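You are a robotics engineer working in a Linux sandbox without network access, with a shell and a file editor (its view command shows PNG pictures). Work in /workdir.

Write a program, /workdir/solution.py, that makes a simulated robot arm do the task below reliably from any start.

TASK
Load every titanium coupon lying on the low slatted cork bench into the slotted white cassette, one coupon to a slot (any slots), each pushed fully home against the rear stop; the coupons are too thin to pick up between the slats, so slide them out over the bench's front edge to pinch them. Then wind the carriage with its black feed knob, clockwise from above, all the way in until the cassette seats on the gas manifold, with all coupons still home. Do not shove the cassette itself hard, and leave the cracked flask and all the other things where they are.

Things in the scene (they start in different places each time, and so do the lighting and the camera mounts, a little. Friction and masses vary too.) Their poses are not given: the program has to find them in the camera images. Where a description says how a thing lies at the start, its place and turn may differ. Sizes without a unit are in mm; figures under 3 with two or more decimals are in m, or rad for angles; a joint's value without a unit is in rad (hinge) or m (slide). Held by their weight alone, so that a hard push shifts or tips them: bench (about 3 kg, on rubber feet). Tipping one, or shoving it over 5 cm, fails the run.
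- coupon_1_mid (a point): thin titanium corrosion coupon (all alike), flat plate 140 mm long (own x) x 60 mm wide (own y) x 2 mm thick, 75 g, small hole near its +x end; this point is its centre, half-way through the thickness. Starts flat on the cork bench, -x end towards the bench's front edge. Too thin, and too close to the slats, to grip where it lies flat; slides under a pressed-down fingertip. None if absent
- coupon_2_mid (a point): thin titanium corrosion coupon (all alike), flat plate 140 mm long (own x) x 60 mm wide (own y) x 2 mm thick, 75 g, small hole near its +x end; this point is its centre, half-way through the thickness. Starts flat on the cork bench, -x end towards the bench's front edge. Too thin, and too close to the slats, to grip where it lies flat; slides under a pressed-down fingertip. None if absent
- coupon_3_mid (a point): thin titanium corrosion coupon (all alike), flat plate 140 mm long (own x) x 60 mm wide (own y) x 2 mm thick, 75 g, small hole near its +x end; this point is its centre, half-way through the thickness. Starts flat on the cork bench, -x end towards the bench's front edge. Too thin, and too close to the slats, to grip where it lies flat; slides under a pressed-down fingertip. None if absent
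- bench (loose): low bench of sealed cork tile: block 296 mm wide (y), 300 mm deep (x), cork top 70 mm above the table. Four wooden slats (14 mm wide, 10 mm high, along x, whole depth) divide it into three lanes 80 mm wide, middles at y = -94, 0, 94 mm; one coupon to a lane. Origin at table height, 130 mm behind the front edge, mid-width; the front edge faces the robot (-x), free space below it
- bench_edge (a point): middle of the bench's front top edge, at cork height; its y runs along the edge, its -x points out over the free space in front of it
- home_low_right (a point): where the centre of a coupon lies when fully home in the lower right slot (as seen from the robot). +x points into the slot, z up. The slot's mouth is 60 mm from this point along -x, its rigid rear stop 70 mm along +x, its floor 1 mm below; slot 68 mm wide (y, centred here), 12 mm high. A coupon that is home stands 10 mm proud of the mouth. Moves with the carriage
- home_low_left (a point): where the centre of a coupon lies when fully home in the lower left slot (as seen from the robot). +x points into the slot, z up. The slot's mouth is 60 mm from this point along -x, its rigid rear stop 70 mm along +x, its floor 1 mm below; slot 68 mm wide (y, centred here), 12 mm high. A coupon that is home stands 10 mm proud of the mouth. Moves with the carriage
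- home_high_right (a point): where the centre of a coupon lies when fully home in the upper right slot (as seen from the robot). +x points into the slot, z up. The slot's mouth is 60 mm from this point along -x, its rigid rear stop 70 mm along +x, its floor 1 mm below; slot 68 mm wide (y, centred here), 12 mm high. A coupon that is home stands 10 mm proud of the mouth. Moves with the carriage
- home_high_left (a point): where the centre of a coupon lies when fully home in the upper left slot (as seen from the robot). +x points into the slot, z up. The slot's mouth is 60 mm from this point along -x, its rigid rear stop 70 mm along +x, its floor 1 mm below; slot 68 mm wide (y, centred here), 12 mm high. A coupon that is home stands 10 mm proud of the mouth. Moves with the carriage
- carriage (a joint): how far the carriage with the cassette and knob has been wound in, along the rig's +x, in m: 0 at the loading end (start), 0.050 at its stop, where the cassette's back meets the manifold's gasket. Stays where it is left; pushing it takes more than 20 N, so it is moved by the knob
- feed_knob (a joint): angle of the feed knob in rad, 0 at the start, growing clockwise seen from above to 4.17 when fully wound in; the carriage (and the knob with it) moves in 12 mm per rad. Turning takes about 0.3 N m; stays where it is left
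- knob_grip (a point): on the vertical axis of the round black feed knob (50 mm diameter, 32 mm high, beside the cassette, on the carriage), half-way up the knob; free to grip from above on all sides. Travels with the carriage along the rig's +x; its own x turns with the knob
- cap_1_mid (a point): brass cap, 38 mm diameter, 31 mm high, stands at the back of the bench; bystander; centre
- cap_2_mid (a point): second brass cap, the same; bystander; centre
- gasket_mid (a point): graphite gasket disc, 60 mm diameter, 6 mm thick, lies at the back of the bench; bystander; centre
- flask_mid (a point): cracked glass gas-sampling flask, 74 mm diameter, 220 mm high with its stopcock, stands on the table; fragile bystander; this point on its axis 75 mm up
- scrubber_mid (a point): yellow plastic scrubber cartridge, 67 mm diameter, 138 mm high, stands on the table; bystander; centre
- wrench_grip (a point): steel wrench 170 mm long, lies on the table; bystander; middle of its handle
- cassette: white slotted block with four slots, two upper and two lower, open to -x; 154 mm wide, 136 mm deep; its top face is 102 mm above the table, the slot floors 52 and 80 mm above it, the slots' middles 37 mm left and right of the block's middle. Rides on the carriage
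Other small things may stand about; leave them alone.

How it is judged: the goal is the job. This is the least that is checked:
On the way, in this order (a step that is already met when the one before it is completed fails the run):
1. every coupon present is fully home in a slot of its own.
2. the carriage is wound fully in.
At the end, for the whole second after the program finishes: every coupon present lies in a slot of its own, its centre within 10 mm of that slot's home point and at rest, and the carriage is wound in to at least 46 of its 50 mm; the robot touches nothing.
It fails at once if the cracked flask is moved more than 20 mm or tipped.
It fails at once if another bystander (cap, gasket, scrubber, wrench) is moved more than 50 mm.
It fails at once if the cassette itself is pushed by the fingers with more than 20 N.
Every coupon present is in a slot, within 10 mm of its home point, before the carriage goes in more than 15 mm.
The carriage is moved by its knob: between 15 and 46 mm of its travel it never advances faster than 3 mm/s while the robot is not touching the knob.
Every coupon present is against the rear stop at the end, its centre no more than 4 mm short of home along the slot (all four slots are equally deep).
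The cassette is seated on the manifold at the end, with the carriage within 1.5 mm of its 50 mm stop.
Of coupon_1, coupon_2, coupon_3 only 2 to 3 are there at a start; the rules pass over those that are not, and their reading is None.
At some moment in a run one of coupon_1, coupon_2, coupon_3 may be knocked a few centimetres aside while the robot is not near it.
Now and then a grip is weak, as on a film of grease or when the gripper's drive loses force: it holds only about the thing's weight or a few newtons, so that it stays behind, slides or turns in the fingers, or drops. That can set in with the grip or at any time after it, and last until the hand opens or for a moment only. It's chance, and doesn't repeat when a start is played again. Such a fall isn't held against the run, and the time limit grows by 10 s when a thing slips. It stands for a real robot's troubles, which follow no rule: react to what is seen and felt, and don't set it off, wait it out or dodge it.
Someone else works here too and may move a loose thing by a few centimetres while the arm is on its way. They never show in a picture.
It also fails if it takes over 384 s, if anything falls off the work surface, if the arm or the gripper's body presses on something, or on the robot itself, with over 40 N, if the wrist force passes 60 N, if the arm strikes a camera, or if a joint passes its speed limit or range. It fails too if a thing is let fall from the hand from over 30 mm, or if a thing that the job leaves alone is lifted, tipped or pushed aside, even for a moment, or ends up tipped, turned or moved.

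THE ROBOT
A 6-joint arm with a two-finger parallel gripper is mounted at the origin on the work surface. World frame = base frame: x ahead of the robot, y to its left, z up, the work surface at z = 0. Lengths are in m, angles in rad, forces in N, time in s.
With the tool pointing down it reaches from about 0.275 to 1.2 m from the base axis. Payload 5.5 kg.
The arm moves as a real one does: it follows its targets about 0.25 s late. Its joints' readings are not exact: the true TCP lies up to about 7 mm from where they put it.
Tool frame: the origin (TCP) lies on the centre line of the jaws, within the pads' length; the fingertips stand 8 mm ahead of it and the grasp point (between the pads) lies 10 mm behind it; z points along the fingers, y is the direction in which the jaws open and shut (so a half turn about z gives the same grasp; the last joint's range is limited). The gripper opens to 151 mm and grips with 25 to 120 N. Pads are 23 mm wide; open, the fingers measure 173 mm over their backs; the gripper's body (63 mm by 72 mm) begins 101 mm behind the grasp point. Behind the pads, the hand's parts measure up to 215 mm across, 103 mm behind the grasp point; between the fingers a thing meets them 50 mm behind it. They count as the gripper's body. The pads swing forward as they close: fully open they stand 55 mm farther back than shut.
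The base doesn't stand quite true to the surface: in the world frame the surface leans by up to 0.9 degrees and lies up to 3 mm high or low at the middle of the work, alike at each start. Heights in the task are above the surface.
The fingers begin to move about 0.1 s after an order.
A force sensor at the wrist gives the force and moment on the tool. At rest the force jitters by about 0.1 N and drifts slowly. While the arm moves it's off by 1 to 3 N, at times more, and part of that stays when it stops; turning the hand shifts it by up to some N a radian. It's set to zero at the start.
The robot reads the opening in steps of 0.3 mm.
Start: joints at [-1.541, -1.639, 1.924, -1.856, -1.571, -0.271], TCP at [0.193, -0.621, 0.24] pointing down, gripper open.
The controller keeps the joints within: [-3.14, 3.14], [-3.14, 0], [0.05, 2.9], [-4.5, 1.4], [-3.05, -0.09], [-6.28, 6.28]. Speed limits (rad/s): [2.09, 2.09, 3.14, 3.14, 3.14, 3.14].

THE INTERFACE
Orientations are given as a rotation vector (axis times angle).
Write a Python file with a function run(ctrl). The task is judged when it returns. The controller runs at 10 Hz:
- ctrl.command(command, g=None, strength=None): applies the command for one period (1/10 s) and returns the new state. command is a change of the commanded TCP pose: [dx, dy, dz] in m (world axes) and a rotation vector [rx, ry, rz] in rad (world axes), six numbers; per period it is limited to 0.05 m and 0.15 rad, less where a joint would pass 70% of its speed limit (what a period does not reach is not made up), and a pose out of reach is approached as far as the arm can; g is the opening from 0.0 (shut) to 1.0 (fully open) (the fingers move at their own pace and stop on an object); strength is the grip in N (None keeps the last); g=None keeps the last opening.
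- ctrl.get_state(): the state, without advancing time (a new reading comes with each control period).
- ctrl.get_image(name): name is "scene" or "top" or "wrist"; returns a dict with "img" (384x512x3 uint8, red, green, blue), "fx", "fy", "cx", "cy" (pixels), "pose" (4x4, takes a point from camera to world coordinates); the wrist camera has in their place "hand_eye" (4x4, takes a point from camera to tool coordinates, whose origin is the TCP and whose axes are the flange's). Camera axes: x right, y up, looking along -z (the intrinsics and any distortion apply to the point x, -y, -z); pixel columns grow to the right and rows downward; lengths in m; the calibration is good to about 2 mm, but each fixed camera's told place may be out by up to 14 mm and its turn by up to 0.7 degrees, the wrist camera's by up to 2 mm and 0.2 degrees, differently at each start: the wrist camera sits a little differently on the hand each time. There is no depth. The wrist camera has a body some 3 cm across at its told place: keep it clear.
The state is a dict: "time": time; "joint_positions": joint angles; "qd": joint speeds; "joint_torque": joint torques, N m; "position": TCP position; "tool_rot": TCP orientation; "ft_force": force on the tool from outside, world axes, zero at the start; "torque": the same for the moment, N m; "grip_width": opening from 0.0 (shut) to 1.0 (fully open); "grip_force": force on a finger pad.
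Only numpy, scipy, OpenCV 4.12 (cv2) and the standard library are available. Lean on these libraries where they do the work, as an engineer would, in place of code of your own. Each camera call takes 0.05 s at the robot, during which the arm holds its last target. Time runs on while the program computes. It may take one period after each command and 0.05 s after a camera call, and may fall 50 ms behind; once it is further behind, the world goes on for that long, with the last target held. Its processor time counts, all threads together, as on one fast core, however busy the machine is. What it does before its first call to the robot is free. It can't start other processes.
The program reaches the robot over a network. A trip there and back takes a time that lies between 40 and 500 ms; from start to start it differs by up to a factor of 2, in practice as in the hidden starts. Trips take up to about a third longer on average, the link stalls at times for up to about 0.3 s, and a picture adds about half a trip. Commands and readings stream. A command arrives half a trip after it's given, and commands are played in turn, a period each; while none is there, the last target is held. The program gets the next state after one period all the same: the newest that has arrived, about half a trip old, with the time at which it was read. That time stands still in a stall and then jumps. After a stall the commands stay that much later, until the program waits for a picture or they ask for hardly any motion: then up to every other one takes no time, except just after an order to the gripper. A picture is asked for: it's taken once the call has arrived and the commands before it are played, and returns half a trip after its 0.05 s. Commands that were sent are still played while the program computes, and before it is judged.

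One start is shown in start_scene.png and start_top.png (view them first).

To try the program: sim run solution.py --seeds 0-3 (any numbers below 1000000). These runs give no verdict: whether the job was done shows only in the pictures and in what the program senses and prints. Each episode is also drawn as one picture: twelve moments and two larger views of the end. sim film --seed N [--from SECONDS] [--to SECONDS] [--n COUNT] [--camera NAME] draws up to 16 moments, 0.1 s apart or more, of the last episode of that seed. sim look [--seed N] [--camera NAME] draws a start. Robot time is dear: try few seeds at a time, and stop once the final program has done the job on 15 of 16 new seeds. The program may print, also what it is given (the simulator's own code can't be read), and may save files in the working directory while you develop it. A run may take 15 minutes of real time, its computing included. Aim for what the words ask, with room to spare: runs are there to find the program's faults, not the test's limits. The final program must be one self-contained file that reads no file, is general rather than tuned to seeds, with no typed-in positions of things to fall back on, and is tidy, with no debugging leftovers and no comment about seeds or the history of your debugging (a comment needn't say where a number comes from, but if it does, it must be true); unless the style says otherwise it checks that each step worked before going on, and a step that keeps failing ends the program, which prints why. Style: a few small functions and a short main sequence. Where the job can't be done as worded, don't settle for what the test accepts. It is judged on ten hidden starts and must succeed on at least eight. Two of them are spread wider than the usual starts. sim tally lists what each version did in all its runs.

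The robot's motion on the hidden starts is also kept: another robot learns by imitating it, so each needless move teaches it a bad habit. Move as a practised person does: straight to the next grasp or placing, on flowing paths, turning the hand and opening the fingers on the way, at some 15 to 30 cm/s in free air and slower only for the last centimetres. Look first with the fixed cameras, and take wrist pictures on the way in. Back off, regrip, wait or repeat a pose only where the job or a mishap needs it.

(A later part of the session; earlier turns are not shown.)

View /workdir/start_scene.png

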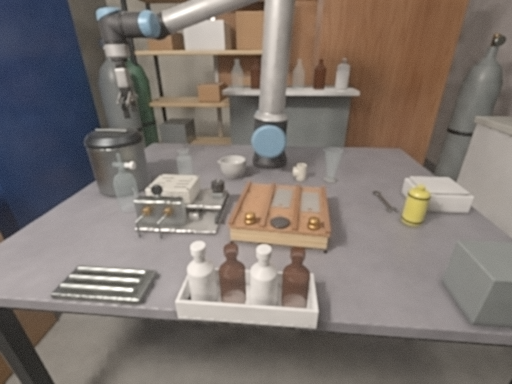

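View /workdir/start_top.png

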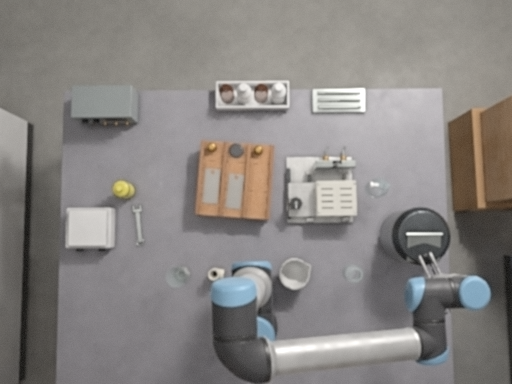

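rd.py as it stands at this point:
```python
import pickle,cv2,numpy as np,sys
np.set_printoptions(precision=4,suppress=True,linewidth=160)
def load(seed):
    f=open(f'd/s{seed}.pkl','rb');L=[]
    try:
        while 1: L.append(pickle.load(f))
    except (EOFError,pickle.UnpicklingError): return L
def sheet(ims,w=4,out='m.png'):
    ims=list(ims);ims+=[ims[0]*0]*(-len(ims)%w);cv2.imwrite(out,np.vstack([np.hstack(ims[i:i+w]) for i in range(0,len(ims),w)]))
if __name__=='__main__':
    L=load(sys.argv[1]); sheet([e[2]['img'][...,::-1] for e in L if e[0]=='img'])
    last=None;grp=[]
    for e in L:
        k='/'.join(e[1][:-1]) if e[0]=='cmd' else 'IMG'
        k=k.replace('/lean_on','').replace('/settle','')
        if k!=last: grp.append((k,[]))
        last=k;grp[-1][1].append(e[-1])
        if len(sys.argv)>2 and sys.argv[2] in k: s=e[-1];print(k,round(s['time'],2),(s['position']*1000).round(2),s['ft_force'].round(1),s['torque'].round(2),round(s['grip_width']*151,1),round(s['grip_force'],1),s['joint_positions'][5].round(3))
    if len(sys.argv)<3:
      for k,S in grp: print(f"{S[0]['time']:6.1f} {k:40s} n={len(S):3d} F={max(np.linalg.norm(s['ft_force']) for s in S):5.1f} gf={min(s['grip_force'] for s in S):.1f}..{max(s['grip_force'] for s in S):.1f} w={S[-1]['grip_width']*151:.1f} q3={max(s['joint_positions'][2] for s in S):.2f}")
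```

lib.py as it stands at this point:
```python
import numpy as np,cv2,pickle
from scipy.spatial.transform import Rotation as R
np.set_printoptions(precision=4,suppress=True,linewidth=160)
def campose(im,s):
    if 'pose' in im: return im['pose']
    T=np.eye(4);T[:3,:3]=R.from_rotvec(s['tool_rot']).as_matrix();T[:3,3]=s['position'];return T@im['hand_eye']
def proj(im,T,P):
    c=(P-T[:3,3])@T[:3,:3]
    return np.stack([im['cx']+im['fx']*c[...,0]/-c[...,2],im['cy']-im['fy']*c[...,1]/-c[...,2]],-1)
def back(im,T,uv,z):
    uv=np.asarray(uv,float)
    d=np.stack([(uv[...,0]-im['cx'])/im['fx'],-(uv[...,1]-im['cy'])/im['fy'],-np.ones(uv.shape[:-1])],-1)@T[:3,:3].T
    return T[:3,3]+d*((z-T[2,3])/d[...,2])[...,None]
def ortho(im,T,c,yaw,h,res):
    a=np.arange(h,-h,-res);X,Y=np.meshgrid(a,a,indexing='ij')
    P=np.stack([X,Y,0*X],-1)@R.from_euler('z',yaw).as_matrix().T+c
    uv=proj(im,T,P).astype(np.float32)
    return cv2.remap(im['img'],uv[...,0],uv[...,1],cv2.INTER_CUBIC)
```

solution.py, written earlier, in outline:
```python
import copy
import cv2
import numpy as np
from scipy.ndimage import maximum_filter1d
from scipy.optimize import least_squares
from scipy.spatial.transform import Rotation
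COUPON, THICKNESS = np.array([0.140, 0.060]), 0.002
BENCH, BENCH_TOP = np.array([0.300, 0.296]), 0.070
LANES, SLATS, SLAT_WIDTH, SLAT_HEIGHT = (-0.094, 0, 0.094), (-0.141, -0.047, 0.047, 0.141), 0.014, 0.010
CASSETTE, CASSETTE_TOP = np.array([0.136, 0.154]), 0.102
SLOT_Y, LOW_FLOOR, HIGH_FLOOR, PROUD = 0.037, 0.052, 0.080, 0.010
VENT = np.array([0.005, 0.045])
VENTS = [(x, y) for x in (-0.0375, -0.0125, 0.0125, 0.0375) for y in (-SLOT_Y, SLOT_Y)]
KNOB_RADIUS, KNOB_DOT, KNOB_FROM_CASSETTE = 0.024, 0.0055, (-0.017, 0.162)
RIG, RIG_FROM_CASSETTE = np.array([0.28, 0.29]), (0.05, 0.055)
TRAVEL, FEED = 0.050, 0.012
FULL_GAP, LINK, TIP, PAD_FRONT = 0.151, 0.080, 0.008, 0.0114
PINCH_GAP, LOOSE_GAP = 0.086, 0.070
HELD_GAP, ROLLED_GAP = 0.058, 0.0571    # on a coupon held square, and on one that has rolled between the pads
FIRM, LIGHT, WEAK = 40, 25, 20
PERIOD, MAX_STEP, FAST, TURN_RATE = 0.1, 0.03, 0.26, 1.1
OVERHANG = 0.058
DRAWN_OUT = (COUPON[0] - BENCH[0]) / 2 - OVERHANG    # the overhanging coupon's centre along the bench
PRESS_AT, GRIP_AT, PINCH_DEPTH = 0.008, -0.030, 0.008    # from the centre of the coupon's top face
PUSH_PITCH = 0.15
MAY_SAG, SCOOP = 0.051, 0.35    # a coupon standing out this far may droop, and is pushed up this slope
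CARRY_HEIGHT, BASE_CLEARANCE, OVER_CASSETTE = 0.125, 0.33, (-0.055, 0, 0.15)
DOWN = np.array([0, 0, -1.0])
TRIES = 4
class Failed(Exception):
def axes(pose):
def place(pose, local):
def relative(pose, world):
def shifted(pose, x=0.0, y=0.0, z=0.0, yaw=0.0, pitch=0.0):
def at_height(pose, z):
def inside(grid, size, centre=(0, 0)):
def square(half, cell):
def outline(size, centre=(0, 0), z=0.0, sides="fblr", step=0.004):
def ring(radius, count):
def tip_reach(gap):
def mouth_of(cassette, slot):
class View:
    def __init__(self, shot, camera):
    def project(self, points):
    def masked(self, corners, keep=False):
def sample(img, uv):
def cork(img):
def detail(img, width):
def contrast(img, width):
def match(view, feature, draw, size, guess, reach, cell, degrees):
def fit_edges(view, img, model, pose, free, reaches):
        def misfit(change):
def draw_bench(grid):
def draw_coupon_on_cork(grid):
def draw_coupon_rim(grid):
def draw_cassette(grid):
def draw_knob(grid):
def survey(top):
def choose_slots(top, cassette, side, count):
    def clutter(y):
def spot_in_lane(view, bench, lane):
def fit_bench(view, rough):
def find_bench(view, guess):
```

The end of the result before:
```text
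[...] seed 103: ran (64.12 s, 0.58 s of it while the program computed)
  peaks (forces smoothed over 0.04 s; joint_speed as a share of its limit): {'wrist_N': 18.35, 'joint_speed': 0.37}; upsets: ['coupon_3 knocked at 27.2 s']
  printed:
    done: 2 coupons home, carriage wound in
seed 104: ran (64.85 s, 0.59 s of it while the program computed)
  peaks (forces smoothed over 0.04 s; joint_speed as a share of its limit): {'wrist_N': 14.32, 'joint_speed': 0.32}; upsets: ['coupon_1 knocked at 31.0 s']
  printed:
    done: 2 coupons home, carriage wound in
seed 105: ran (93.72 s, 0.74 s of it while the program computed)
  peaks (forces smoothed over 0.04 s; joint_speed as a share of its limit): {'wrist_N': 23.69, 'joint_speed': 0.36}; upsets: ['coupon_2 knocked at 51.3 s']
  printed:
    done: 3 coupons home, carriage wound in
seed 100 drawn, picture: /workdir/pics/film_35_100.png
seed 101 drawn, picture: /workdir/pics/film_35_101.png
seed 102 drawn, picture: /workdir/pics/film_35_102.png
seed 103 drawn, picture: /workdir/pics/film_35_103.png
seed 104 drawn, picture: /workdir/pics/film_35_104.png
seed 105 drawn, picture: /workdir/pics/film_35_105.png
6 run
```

```bash
cd /workdir && sim film --seed 101 --from 60.8 --to 64.8 --n 12 --camera wrist; python3 - <<'E'
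import cv2,numpy as np
ims=[cv2.imread(f'pics/film_35_{s}.png')[675:] for s in range(100,106)]
cv2.imwrite('m.png',np.vstack([np.hstack(ims[i:i+2]) for i in (0,2,4)]))
E
```

View /workdir/m.png

```text
picture: /workdir/pics/part_2_101.png
```

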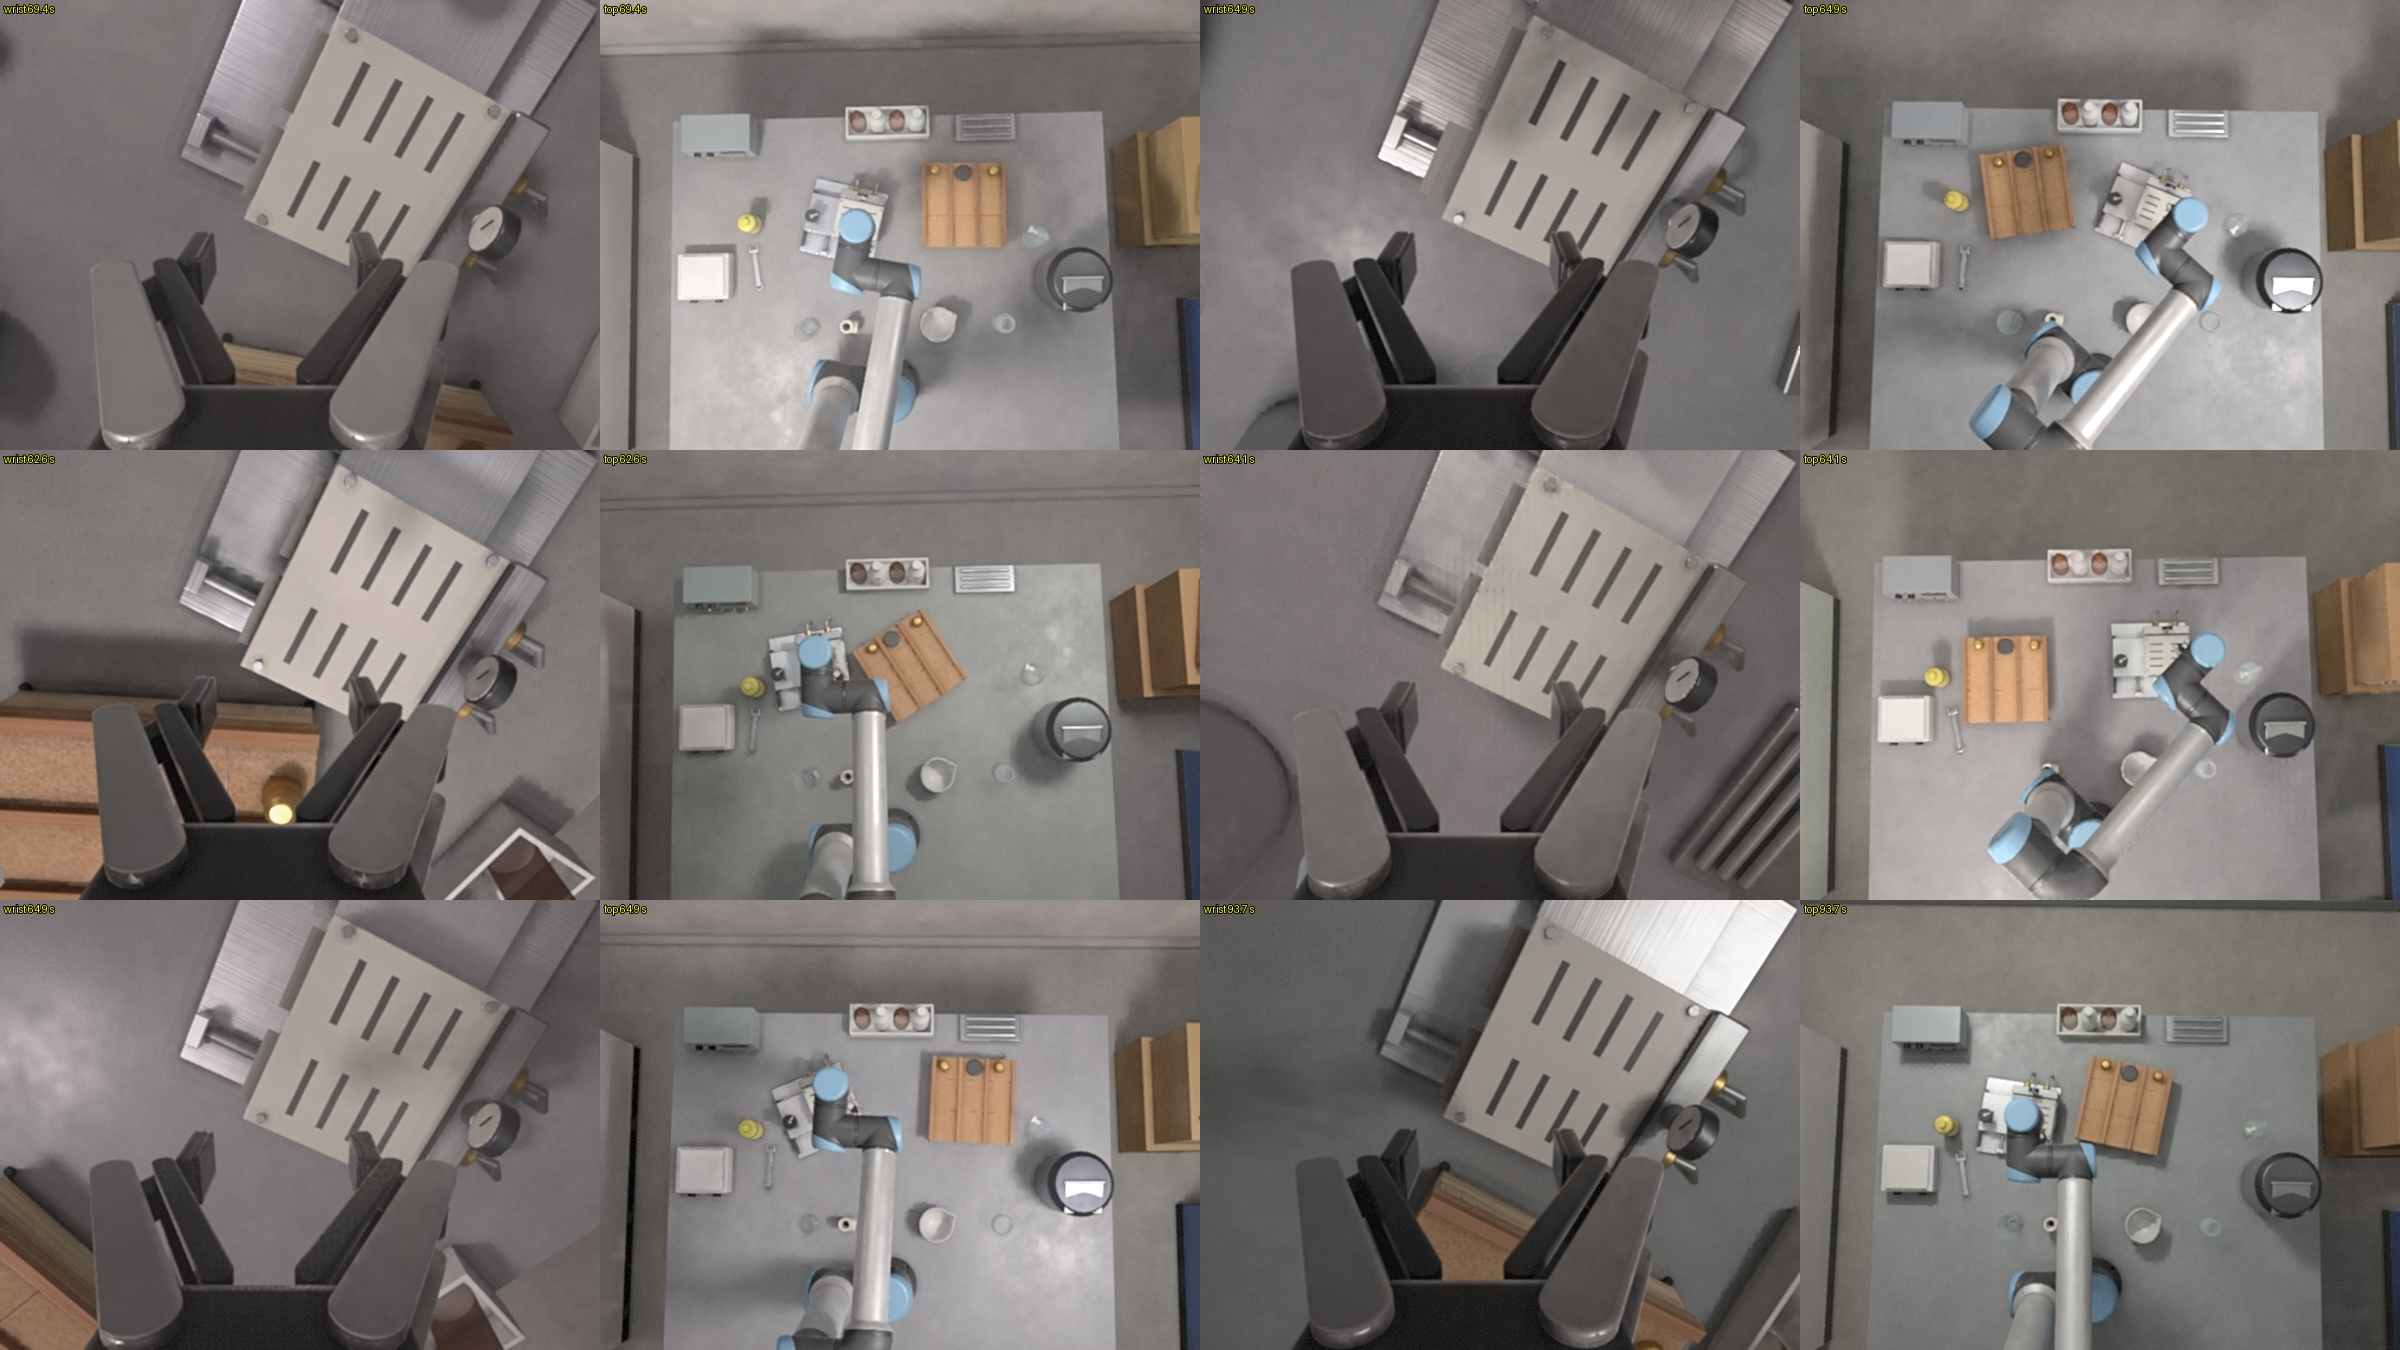

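View /workdir/pics/part_2_101.png

```bash
cd /workdir && python3 - <<'E'
import cv2,numpy as np
ims=[cv2.resize(cv2.imread(f'pics/film_35_{s}.png')[675:975,140:400],None,fx=2.2,fy=2.2,interpolation=cv2.INTER_CUBIC) for s in range(100,106)]
cv2.imwrite('m.png',np.vstack([np.hstack(ims[i:i+3]) for i in (0,3)]))
E
cat a9.py
```

View /workdir/m.png

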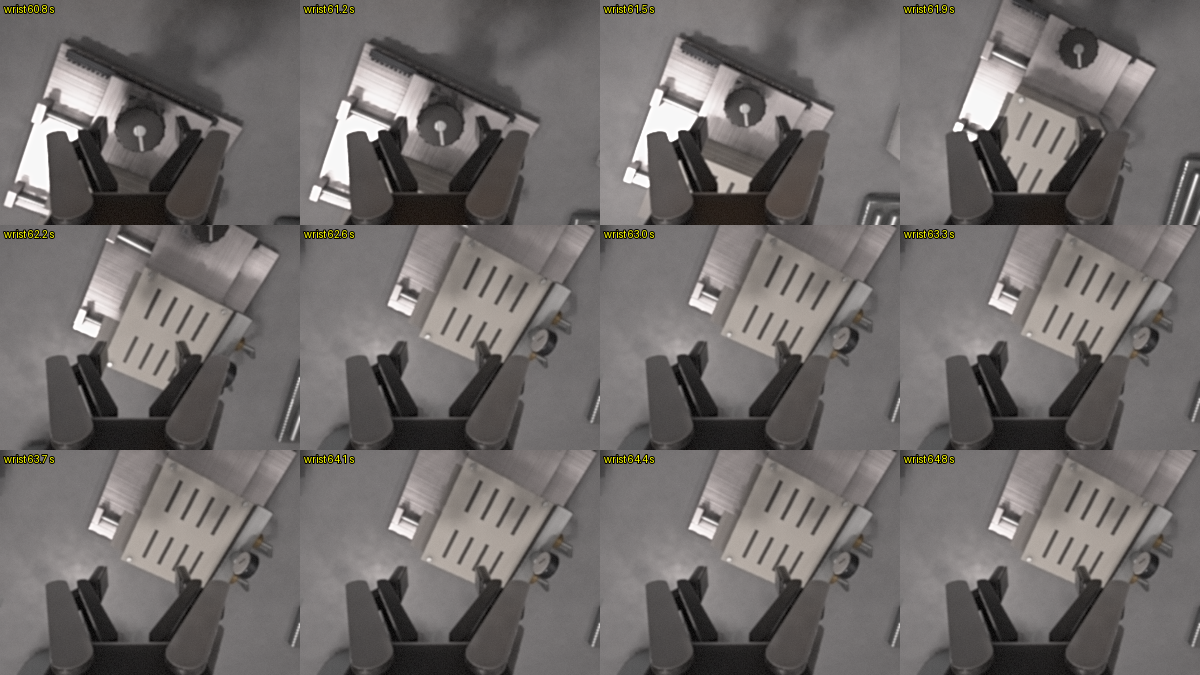

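```text
import solution,sys
from solution import *
from rd import load,sheet
from lib import campose
solution.print=lambda *a:None
ims=[]
for seed in sys.argv[1:]:
    I=[e for e in load(seed) if e[0]=='img']
    V=[View(e[2],campose(e[2],e[3])) for e in I]
    _,rough,cs=survey(V[0]); c=find_cassette(V[1],rough,.06)
    for k in range(len(V)-3,len(V)):
        z=I[k][3]['position'][2]
        if z<.18 or I[k][3]['grip_width']<.43: continue
        seen=find_cassette(V[k],shifted(c,.025),.04)
        if seen is None: continue
        r=[coupon_end(V[k],mouth_of(seen,(y,f))) for y in(.037,-.037) for f in(.08,.052)]
        print(seed,k,[(round(float(a),1),round(b*1000,1).item()) for a,b in r])
        g=np.stack(np.meshgrid(np.arange(.02,-.09,-.0005),np.arange(.09,-.09,-.0005),[0.002],indexing='ij'),-1)[:,:,0]
        ims.append(sample(V[k].img,V[k].project(place(mouth_of(seen,(0,.08)),g)))[...,::-1].astype(np.uint8))
sheet(ims,4)
```

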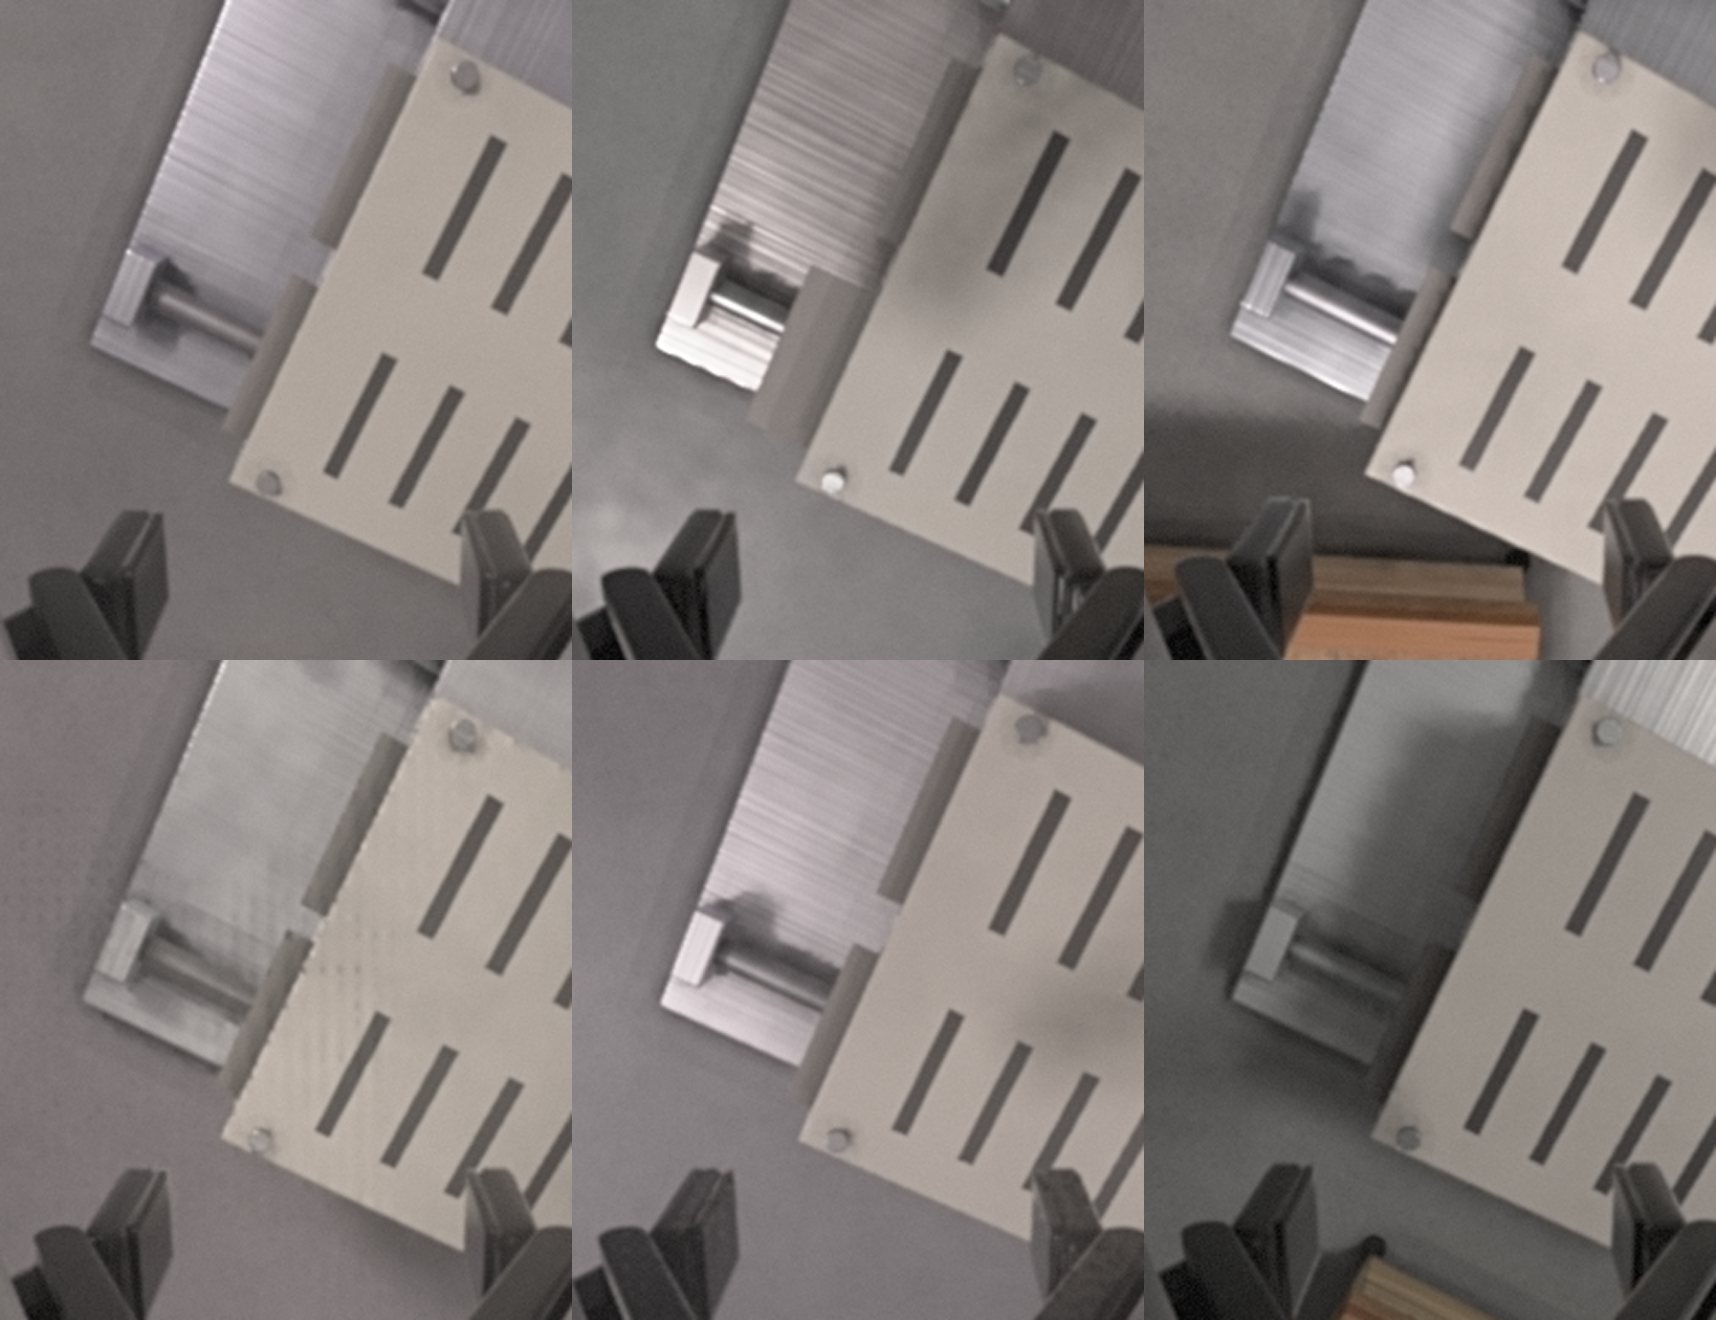

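```bash
cd /workdir && ls d/ && cat > a12.py <<'E'
import solution,sys
from solution import *
from rd import load,sheet
from lib import campose
from scipy.ndimage import median_filter
def prof(view,mouth):
    out, across = np.arange(0, 0.08, 0.0005), np.arange(-0.026, 0.026, 0.0005)
    uv = view.project(place(mouth, np.stack(np.meshgrid(-out, across, [THICKNESS], indexing="ij"), -1)[:, :, 0]))
    plan = sample(view.img, uv)
    g=np.gradient(cv2.GaussianBlur(plan,(0,0),sigmaX=6,sigmaY=1.2),axis=0)
    g=g-median_filter(g,(15,1,1))
    return out,np.percentile(np.linalg.norm(g,axis=-1),50,axis=1)
ims=[]
for seed in sys.argv[1:]:
    L=load(seed); I=[];ctx=[]
    for j,e in enumerate(L):
        if e[0]=='img': I.append(e); ctx.append(next((x[1] for x in L[j::-1] if x[0]=='cmd'),[]))
    V=[View(e[2],campose(e[2],e[3])) for e in I]
    _,rough,cs=survey(V[0]); c=find_cassette(V[1],rough,.06)
    if c is None: continue
    for k in range(2,len(V)):
        if 'insert' in ctx[k]:
            p=relative(c,I[k][3]['position']); slot=(np.sign(p[1])*.037,.08 if p[2]>-.035 else .052)
            o,E=prof(V[k],mouth_of(c,slot)); print(seed,k,'   INS',slot[1],E[(o>.007)&(o<.0131)].max().round(2), E[(o>.013)&(o<.04)].max().round(2))
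        elif 'wind_in' in ctx[k]:
            seen=find_cassette(V[k],shifted(c,.025),.04)
            if seen is None: continue
            r=[]
            for y in(.037,-.037):
              for f in(.08,.052):
                o,E=prof(V[k],mouth_of(seen,(y,f))); w=(o>.007)&(o<.0131); r.append(f'{E[w].max():5.1f}@{o[w][E[w].argmax()]*1000:4.1f}')
            print(seed,k,len(cs),r,relative(mouth_of(seen,(0,.08)),V[k].camera[:3,3]).round(3))
            g=np.stack(np.meshgrid(np.arange(.02,-.06,-.0005),np.arange(.09,-.09,-.0005),[0.002],indexing='ij'),-1)[:,:,0]
            im=sample(V[k].img,V[k].project(place(mouth_of(seen,(0,.08)),g)))[...,::-1].astype(np.uint8).copy()
            cv2.putText(im,f'{seed}/{k}',(5,15),0,.5,(0,0,255));ims.append(im)
sheet(ims,4)
E
python3 a12.py 0 1 2 3 4 5 6 7 8 9 10 11 12 13
```

View /workdir/m.png

```text
e0.pkl
e1.pkl
e2.pkl
e2log.pkl
s0.pkl
s1.pkl
s10.pkl
s11.pkl
s12.pkl
s13.pkl
s2.pkl
s3.pkl
s4.pkl
s5.pkl
s6.pkl
s7.pkl
s8.pkl
s9.pkl
0 5    INS 0.08 1.9 0.19
0 9    INS 0.08 1.85 0.25
0 10 2 [' 19.0@10.0', ' 17.9@11.0', ' 17.0@10.0', ' 15.7@11.0'] [0.002 0.061 0.333]
0 11 2 ['  9.2@10.0', '  9.4@10.0', '  4.6@10.0', '  5.1@10.0'] [-0.007  0.035  0.337]
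1 8    INS 0.08 3.69 0.21
1 19    INS 0.08 3.77 0.2
1 20 2 [' 14.9@10.5', ' 12.4@11.5', '  8.5@ 9.5', ' 11.6@11.0'] [0.002 0.061 0.333]
1 21 2 ['  4.9@10.5', '  4.7@11.0', '  2.9@10.0', '  3.3@10.5'] [-0.003  0.036  0.338]
3 10    INS 0.052 2.01 0.88
3 16    INS 0.08 5.34 0.35
3 20    INS 0.08 4.52 0.31
3 21 3 ['  5.6@10.0', '  5.2@11.0', '  4.6@12.5', '  2.1@13.0'] [0.002 0.061 0.333]
3 22 3 ['  2.7@ 9.5', '  2.2@10.5', '  1.8@10.5', '  1.6@11.5'] [-0.    -0.032  0.336]
3 23 3 ['  7.8@10.0', '  6.9@10.5', '  1.1@10.0', '  1.0@10.5'] [-0.002  0.035  0.338]
4 5    INS 0.052 1.77 0.26
4 9    INS 0.08 1.42 0.16
4 15    INS 0.08 0.91 0.7
4 20    INS 0.08 0.22 0.21
5 5    INS 0.08 2.13 0.18
5 9    INS 0.08 1.81 0.21
5 10 2 [' 10.5@10.0', '  9.6@11.0', '  8.3@10.0', '  7.9@11.0'] [0.002 0.061 0.333]
5 11 2 ['  4.4@10.0', '  4.1@10.5', '  4.0@ 9.5', '  4.3@10.5'] [-0.004  0.032  0.338]
6 9    INS 0.08 1.58 0.28
6 15    INS 0.08 1.6 0.29
6 16 2 ['  6.8@ 9.5', '  6.2@10.5', '  5.8@10.0', '  5.0@10.5'] [0.002 0.061 0.332]
6 17 2 ['  4.3@ 9.5', '  4.1@ 9.5', '  3.3@10.0', '  3.2@10.5'] [-0.006  0.034  0.337]
7 5    INS 0.08 9.16 0.38
7 9    INS 0.08 11.17 0.5
7 10 2 ['  7.0@10.0', '  6.1@11.0', '  8.7@10.0', '  8.5@10.5'] [0.001 0.061 0.332]
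7 11 2 ['  3.4@10.0', '  3.2@10.5', '  3.4@13.0', '  1.3@10.0'] [-0.004  0.035  0.338]
8 5    INS 0.052 1.41 0.51
8 14    INS 0.052 0.78 0.4
8 23    INS 0.052 0.88 0.35
8 28    INS 0.052 1.03 0.37
9 5    INS 0.052 1.59 0.17
9 11    INS 0.08 2.17 0.19
9 15    INS 0.08 4.21 0.13
9 16 3 ['  0.7@10.5', '  0.9@11.5', ' 13.5@10.0', ' 13.2@10.5'] [0.002 0.06  0.332]
9 17 3 ['  1.2@10.0', '  1.1@10.0', '  2.5@10.0', '  2.5@10.5'] [-0.005  0.033  0.337]
10 5    INS 0.052 2.23 0.23
10 9    INS 0.08 1.77 0.23
10 13    INS 0.08 1.86 0.19
10 14 3 [' 14.3@10.0', ' 13.4@11.0', '  8.8@ 9.5', '  8.3@10.5'] [0.002 0.061 0.332]
10 15 3 ['  3.5@10.0', '  3.3@10.5', '  2.6@10.0', '  2.7@10.5'] [-0.003  0.036  0.337]
11 5    INS 0.08 0.81 0.25
11 9    INS 0.08 1.03 0.19
11 10 2 ['  6.0@10.0', '  5.4@10.5', '  4.1@ 9.0', '  3.7@10.0'] [0.001 0.061 0.332]
11 11 2 ['  1.1@ 9.5', '  1.0@ 9.5', '  1.7@10.5', '  1.9@10.5'] [-0.007  0.035  0.337]
12 12    INS 0.08 0.17 0.19
12 16    INS 0.08 0.41 0.2
12 17 2 ['  3.0@ 8.5', '  2.9@ 9.0', ' 11.6@ 9.5', '  9.4@10.5'] [0.002 0.061 0.332]
12 18 2 ['  3.5@ 9.5', '  3.2@10.0', ' 12.3@10.0', ' 11.0@10.5'] [-0.003  0.034  0.337]
13 5    INS 0.08 2.02 0.17
13 9    INS 0.08 1.63 0.17
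13 10 2 ['  9.0@ 9.5', '  9.4@10.5', '  3.8@10.0', '  2.8@10.5'] [0.002 0.061 0.332]
13 11 2 ['  7.1@10.0', '  6.7@10.5', '  5.1@ 9.5', '  4.8@10.0'] [-0.004  0.032  0.337]
```

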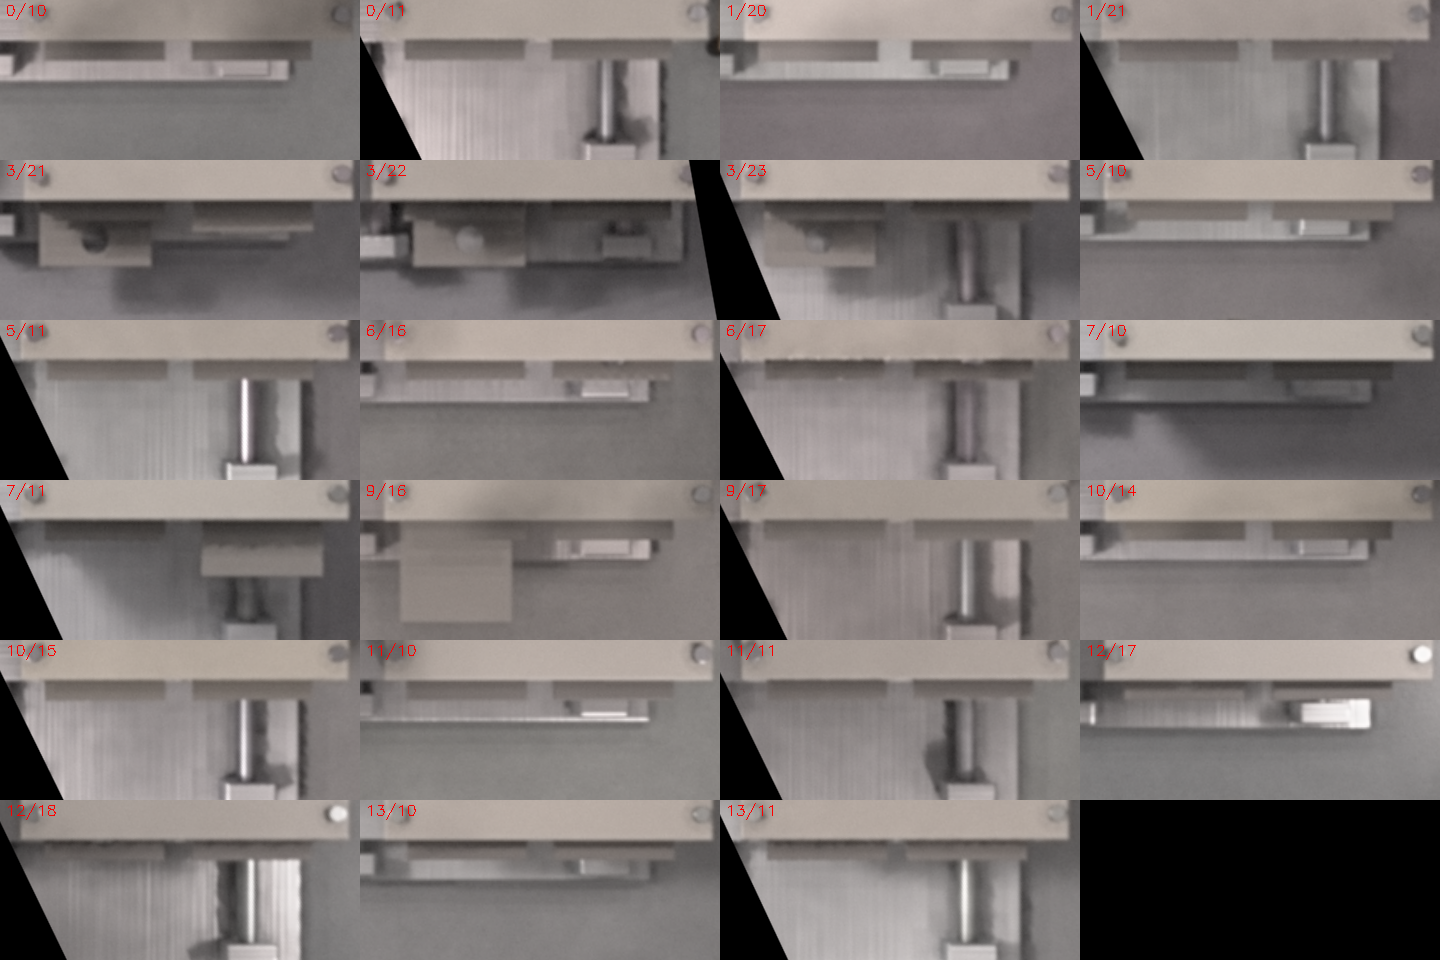

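```bash
cd /workdir && cat > mk13.py <<'E'
from solution import *
from rd import load
from lib import campose
import pickle,glob
D=[]
for seed in '0 1 3 5 6 7 9 10 11 12 13'.split():
    L=load(seed); I=[];ctx=[]
    for j,e in enumerate(L):
        if e[0]=='img': I.append(e); ctx.append(next((x[1] for x in L[j::-1] if x[0]=='cmd'),[]))
    V=[View(e[2],campose(e[2],e[3])) for e in I]
    _,rough,cs=survey(V[0]); c=find_cassette(V[1],rough,.06)
    for k in range(2,len(V)):
        if 'wind_in' in ctx[k]:
            seen=find_cassette(V[k],shifted(c,.025),.04)
            D.append((f'{seed}/{k}',V[k],seen))
name,v0,s0=D[-1]
for s in range(100,106):
    v=copy.copy(v0); v.img=cv2.resize(cv2.imread(f'pics/film_35_{s}.png')[675:,:600,::-1],(512,384),interpolation=cv2.INTER_AREA).astype(np.float32)
    seen=find_cassette(v,s0,.02); print(s,seen); D.append((str(s),v,seen))
pickle.dump(D,open('ends.pkl','wb'))
E
python3 mk13.py; cat > a13.py <<'E'
from solution import *
import solution,pickle
D=pickle.load(open('ends.pkl','rb'))
def new_end(view, mouth, W=8):
    out, across = np.arange(0, 0.08, 0.0005), np.arange(-0.04, 0.04, 0.0005)
    uv = view.project(place(mouth, np.stack(np.meshgrid(-out, across, [THICKNESS], indexing="ij"), -1)[:, :, 0]))
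    plan = cv2.GaussianBlur(sample(view.img, uv), (0, 0), 1.5)
    rise, sideways = (g * sample(view.clear, uv)[..., None] for g in np.gradient(plan, axis=(0, 1)))
    end = np.percentile(np.linalg.norm(rise[:, np.abs(across) < 0.024], axis=-1), 40, axis=1)
    before, beyond = (cv2.blur(sideways, (1, W), anchor=(0, a)) for a in (W-1, 0))
    ending = np.minimum(np.linalg.norm(before, axis=-1), np.linalg.norm(before - beyond, axis=-1))
    corner = ending[:, np.abs(np.abs(across) - COUPON[1] / 2) < 0.005].max(1)
    streaks = np.linalg.norm(before[:, np.abs(across) < 0.022], axis=-1).max(1)
    score = np.minimum(end, corner - streaks) * (out > 0.0134) * (end == maximum_filter1d(end, 7))
    return score.max(), out[score.argmax()]
def old_end(v,m):
    a,b=coupon_end(v,m); return (a,b) if b>.013 else (0,0)
rng=np.random.default_rng(0)
def paste(v,m,proud,gain):
    v=copy.copy(v)
    col=np.median(sample(v.img,v.project(place(m,np.c_[np.full(40,-.007),np.linspace(-.02,.02,40),np.full(40,.002)][None])))[0],0)*gain
    dy=rng.uniform(-.002,.002)
    p=v.project(place(m,[[-.002,-.031+dy,.002],[-.002,.031+dy,.002],[-proud,.030+dy,.002],[-proud,-.030+dy,.002]]))
    a=np.zeros((384,512),np.uint8); cv2.fillConvexPoly(a,(p*16).round().astype(np.int32),255,cv2.LINE_AA,4)
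    a=cv2.GaussianBlur(a/255.,(0,0),.7)[...,None]
    v.img=(v.img*(1-a)+a*(col+rng.normal(0,1.5,v.img.shape))).astype(np.float32); return v
if __name__=='__main__':
  S={'old':[],'new':[]}
  for n,v,c in D:
    r=[new_end(v,mouth_of(c,(y,f))) for y in(.037,-.037) for f in(.08,.052)]
    print(n,' '.join(f'{a:5.1f}@{b*1000:4.1f}' for a,b in r))
    for y in(.037,-.037):
      for proud in(.016,.022,.03,.04,.055):
        for g in(1,1.2):
          m=mouth_of(c,(y,.08)); w=paste(v,m,proud,g)
          for k,f in(('old',old_end),('new',new_end)):
            a,b=f(w,m); S[k].append(a)
  for k in S: print(k,[(t,(np.array(S[k])<t).mean().round(3)) for t in(.4,.5,.6,.7,.9,1.2)])
E
python3 a13.py
```

```text
100 [ 0.6976 -0.2655  0.1012  0.2135  0.    ]
101 [ 0.6952 -0.2661  0.101   0.2212  0.    ]
102 [ 0.6953 -0.2659  0.1009  0.1963  0.    ]
103 [ 0.6959 -0.2667  0.1016  0.2006  0.    ]
104 [ 0.6954 -0.265   0.1012  0.2261  0.    ]
105 [ 0.6967 -0.2652  0.1001  0.2066  0.    ]
0/10   0.3@65.0   0.3@70.5   0.2@45.0   9.3@21.5
0/11   0.7@39.5   0.6@49.5  -0.0@ 0.0   0.3@73.5
1/20   0.1@32.0   0.1@35.0  -0.0@ 0.0  11.1@21.5
1/21   0.4@49.5   0.4@53.0  -0.0@ 0.0   0.3@73.5
3/21  -0.0@ 0.0   6.6@35.5   5.2@16.0   4.3@21.5
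3/22  10.4@32.5  10.5@35.5   6.2@30.0   0.6@37.5
3/23   5.6@33.5  20.8@67.0   1.8@66.5  -0.0@ 0.0
5/10   0.0@35.5   0.2@45.0   0.3@77.0  10.5@21.5
5/11   1.8@15.5   0.4@39.0  -0.0@ 0.0   0.3@73.0
6/16   0.3@24.5   0.2@67.0   0.2@78.5   8.3@22.5
6/17   0.8@41.0   0.7@44.0  -0.0@ 0.0   0.3@73.5
7/10   0.2@21.0   0.0@22.5   0.2@47.0   4.0@23.0
7/11   1.1@45.0   1.0@48.5   9.7@28.0  -0.0@ 0.0
9/16   0.7@50.5   4.8@55.0   0.3@32.5  11.8@21.0
9/17   0.5@51.0   0.4@37.0  -0.0@ 0.0   1.4@67.0
10/14   1.2@14.5   0.9@16.0   0.0@64.5  11.1@21.5
10/15   0.7@37.5   0.7@40.5  -0.0@ 0.0   0.6@73.0
11/10   0.1@45.0   0.2@49.0   0.4@51.5   9.5@22.5
11/11   0.5@40.0   0.6@43.5   0.2@76.0   1.0@73.0
12/17   1.0@23.5   0.3@67.5  -0.0@ 0.0  13.2@25.5
12/18   0.7@44.5   0.7@47.5  -0.0@ 0.0   5.8@67.0
13/10   3.9@19.5   3.2@21.5   0.4@78.0   0.4@72.5
13/11   1.5@24.0   0.5@34.5  -0.0@ 0.0   0.4@73.0
100   7.8@63.0  35.7@67.5  -0.0@ 0.0   0.3@73.0
101   5.6@62.0  18.3@66.5   2.2@16.5  10.4@66.5
102   0.8@40.5   0.7@40.0  -0.0@ 0.0   4.2@66.0
103   0.5@42.0  25.1@67.0  -0.0@ 0.0   1.8@67.0
104   0.5@54.5  25.3@66.5  -0.0@ 0.0   2.5@66.5
105   2.9@44.0  19.9@67.5  -0.0@ 0.0   2.4@67.0
old [(0.4, np.float64(0.219)), (0.5, np.float64(0.234)), (0.6, np.float64(0.25)), (0.7, np.float64(0.272)), (0.9, np.float64(0.31)), (1.2, np.float64(0.359))]
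new [(0.4, np.float64(0.083)), (0.5, np.float64(0.093)), (0.6, np.float64(0.102)), (0.7, np.float64(0.11)), (0.9, np.float64(0.138)), (1.2, np.float64(0.153))]
```

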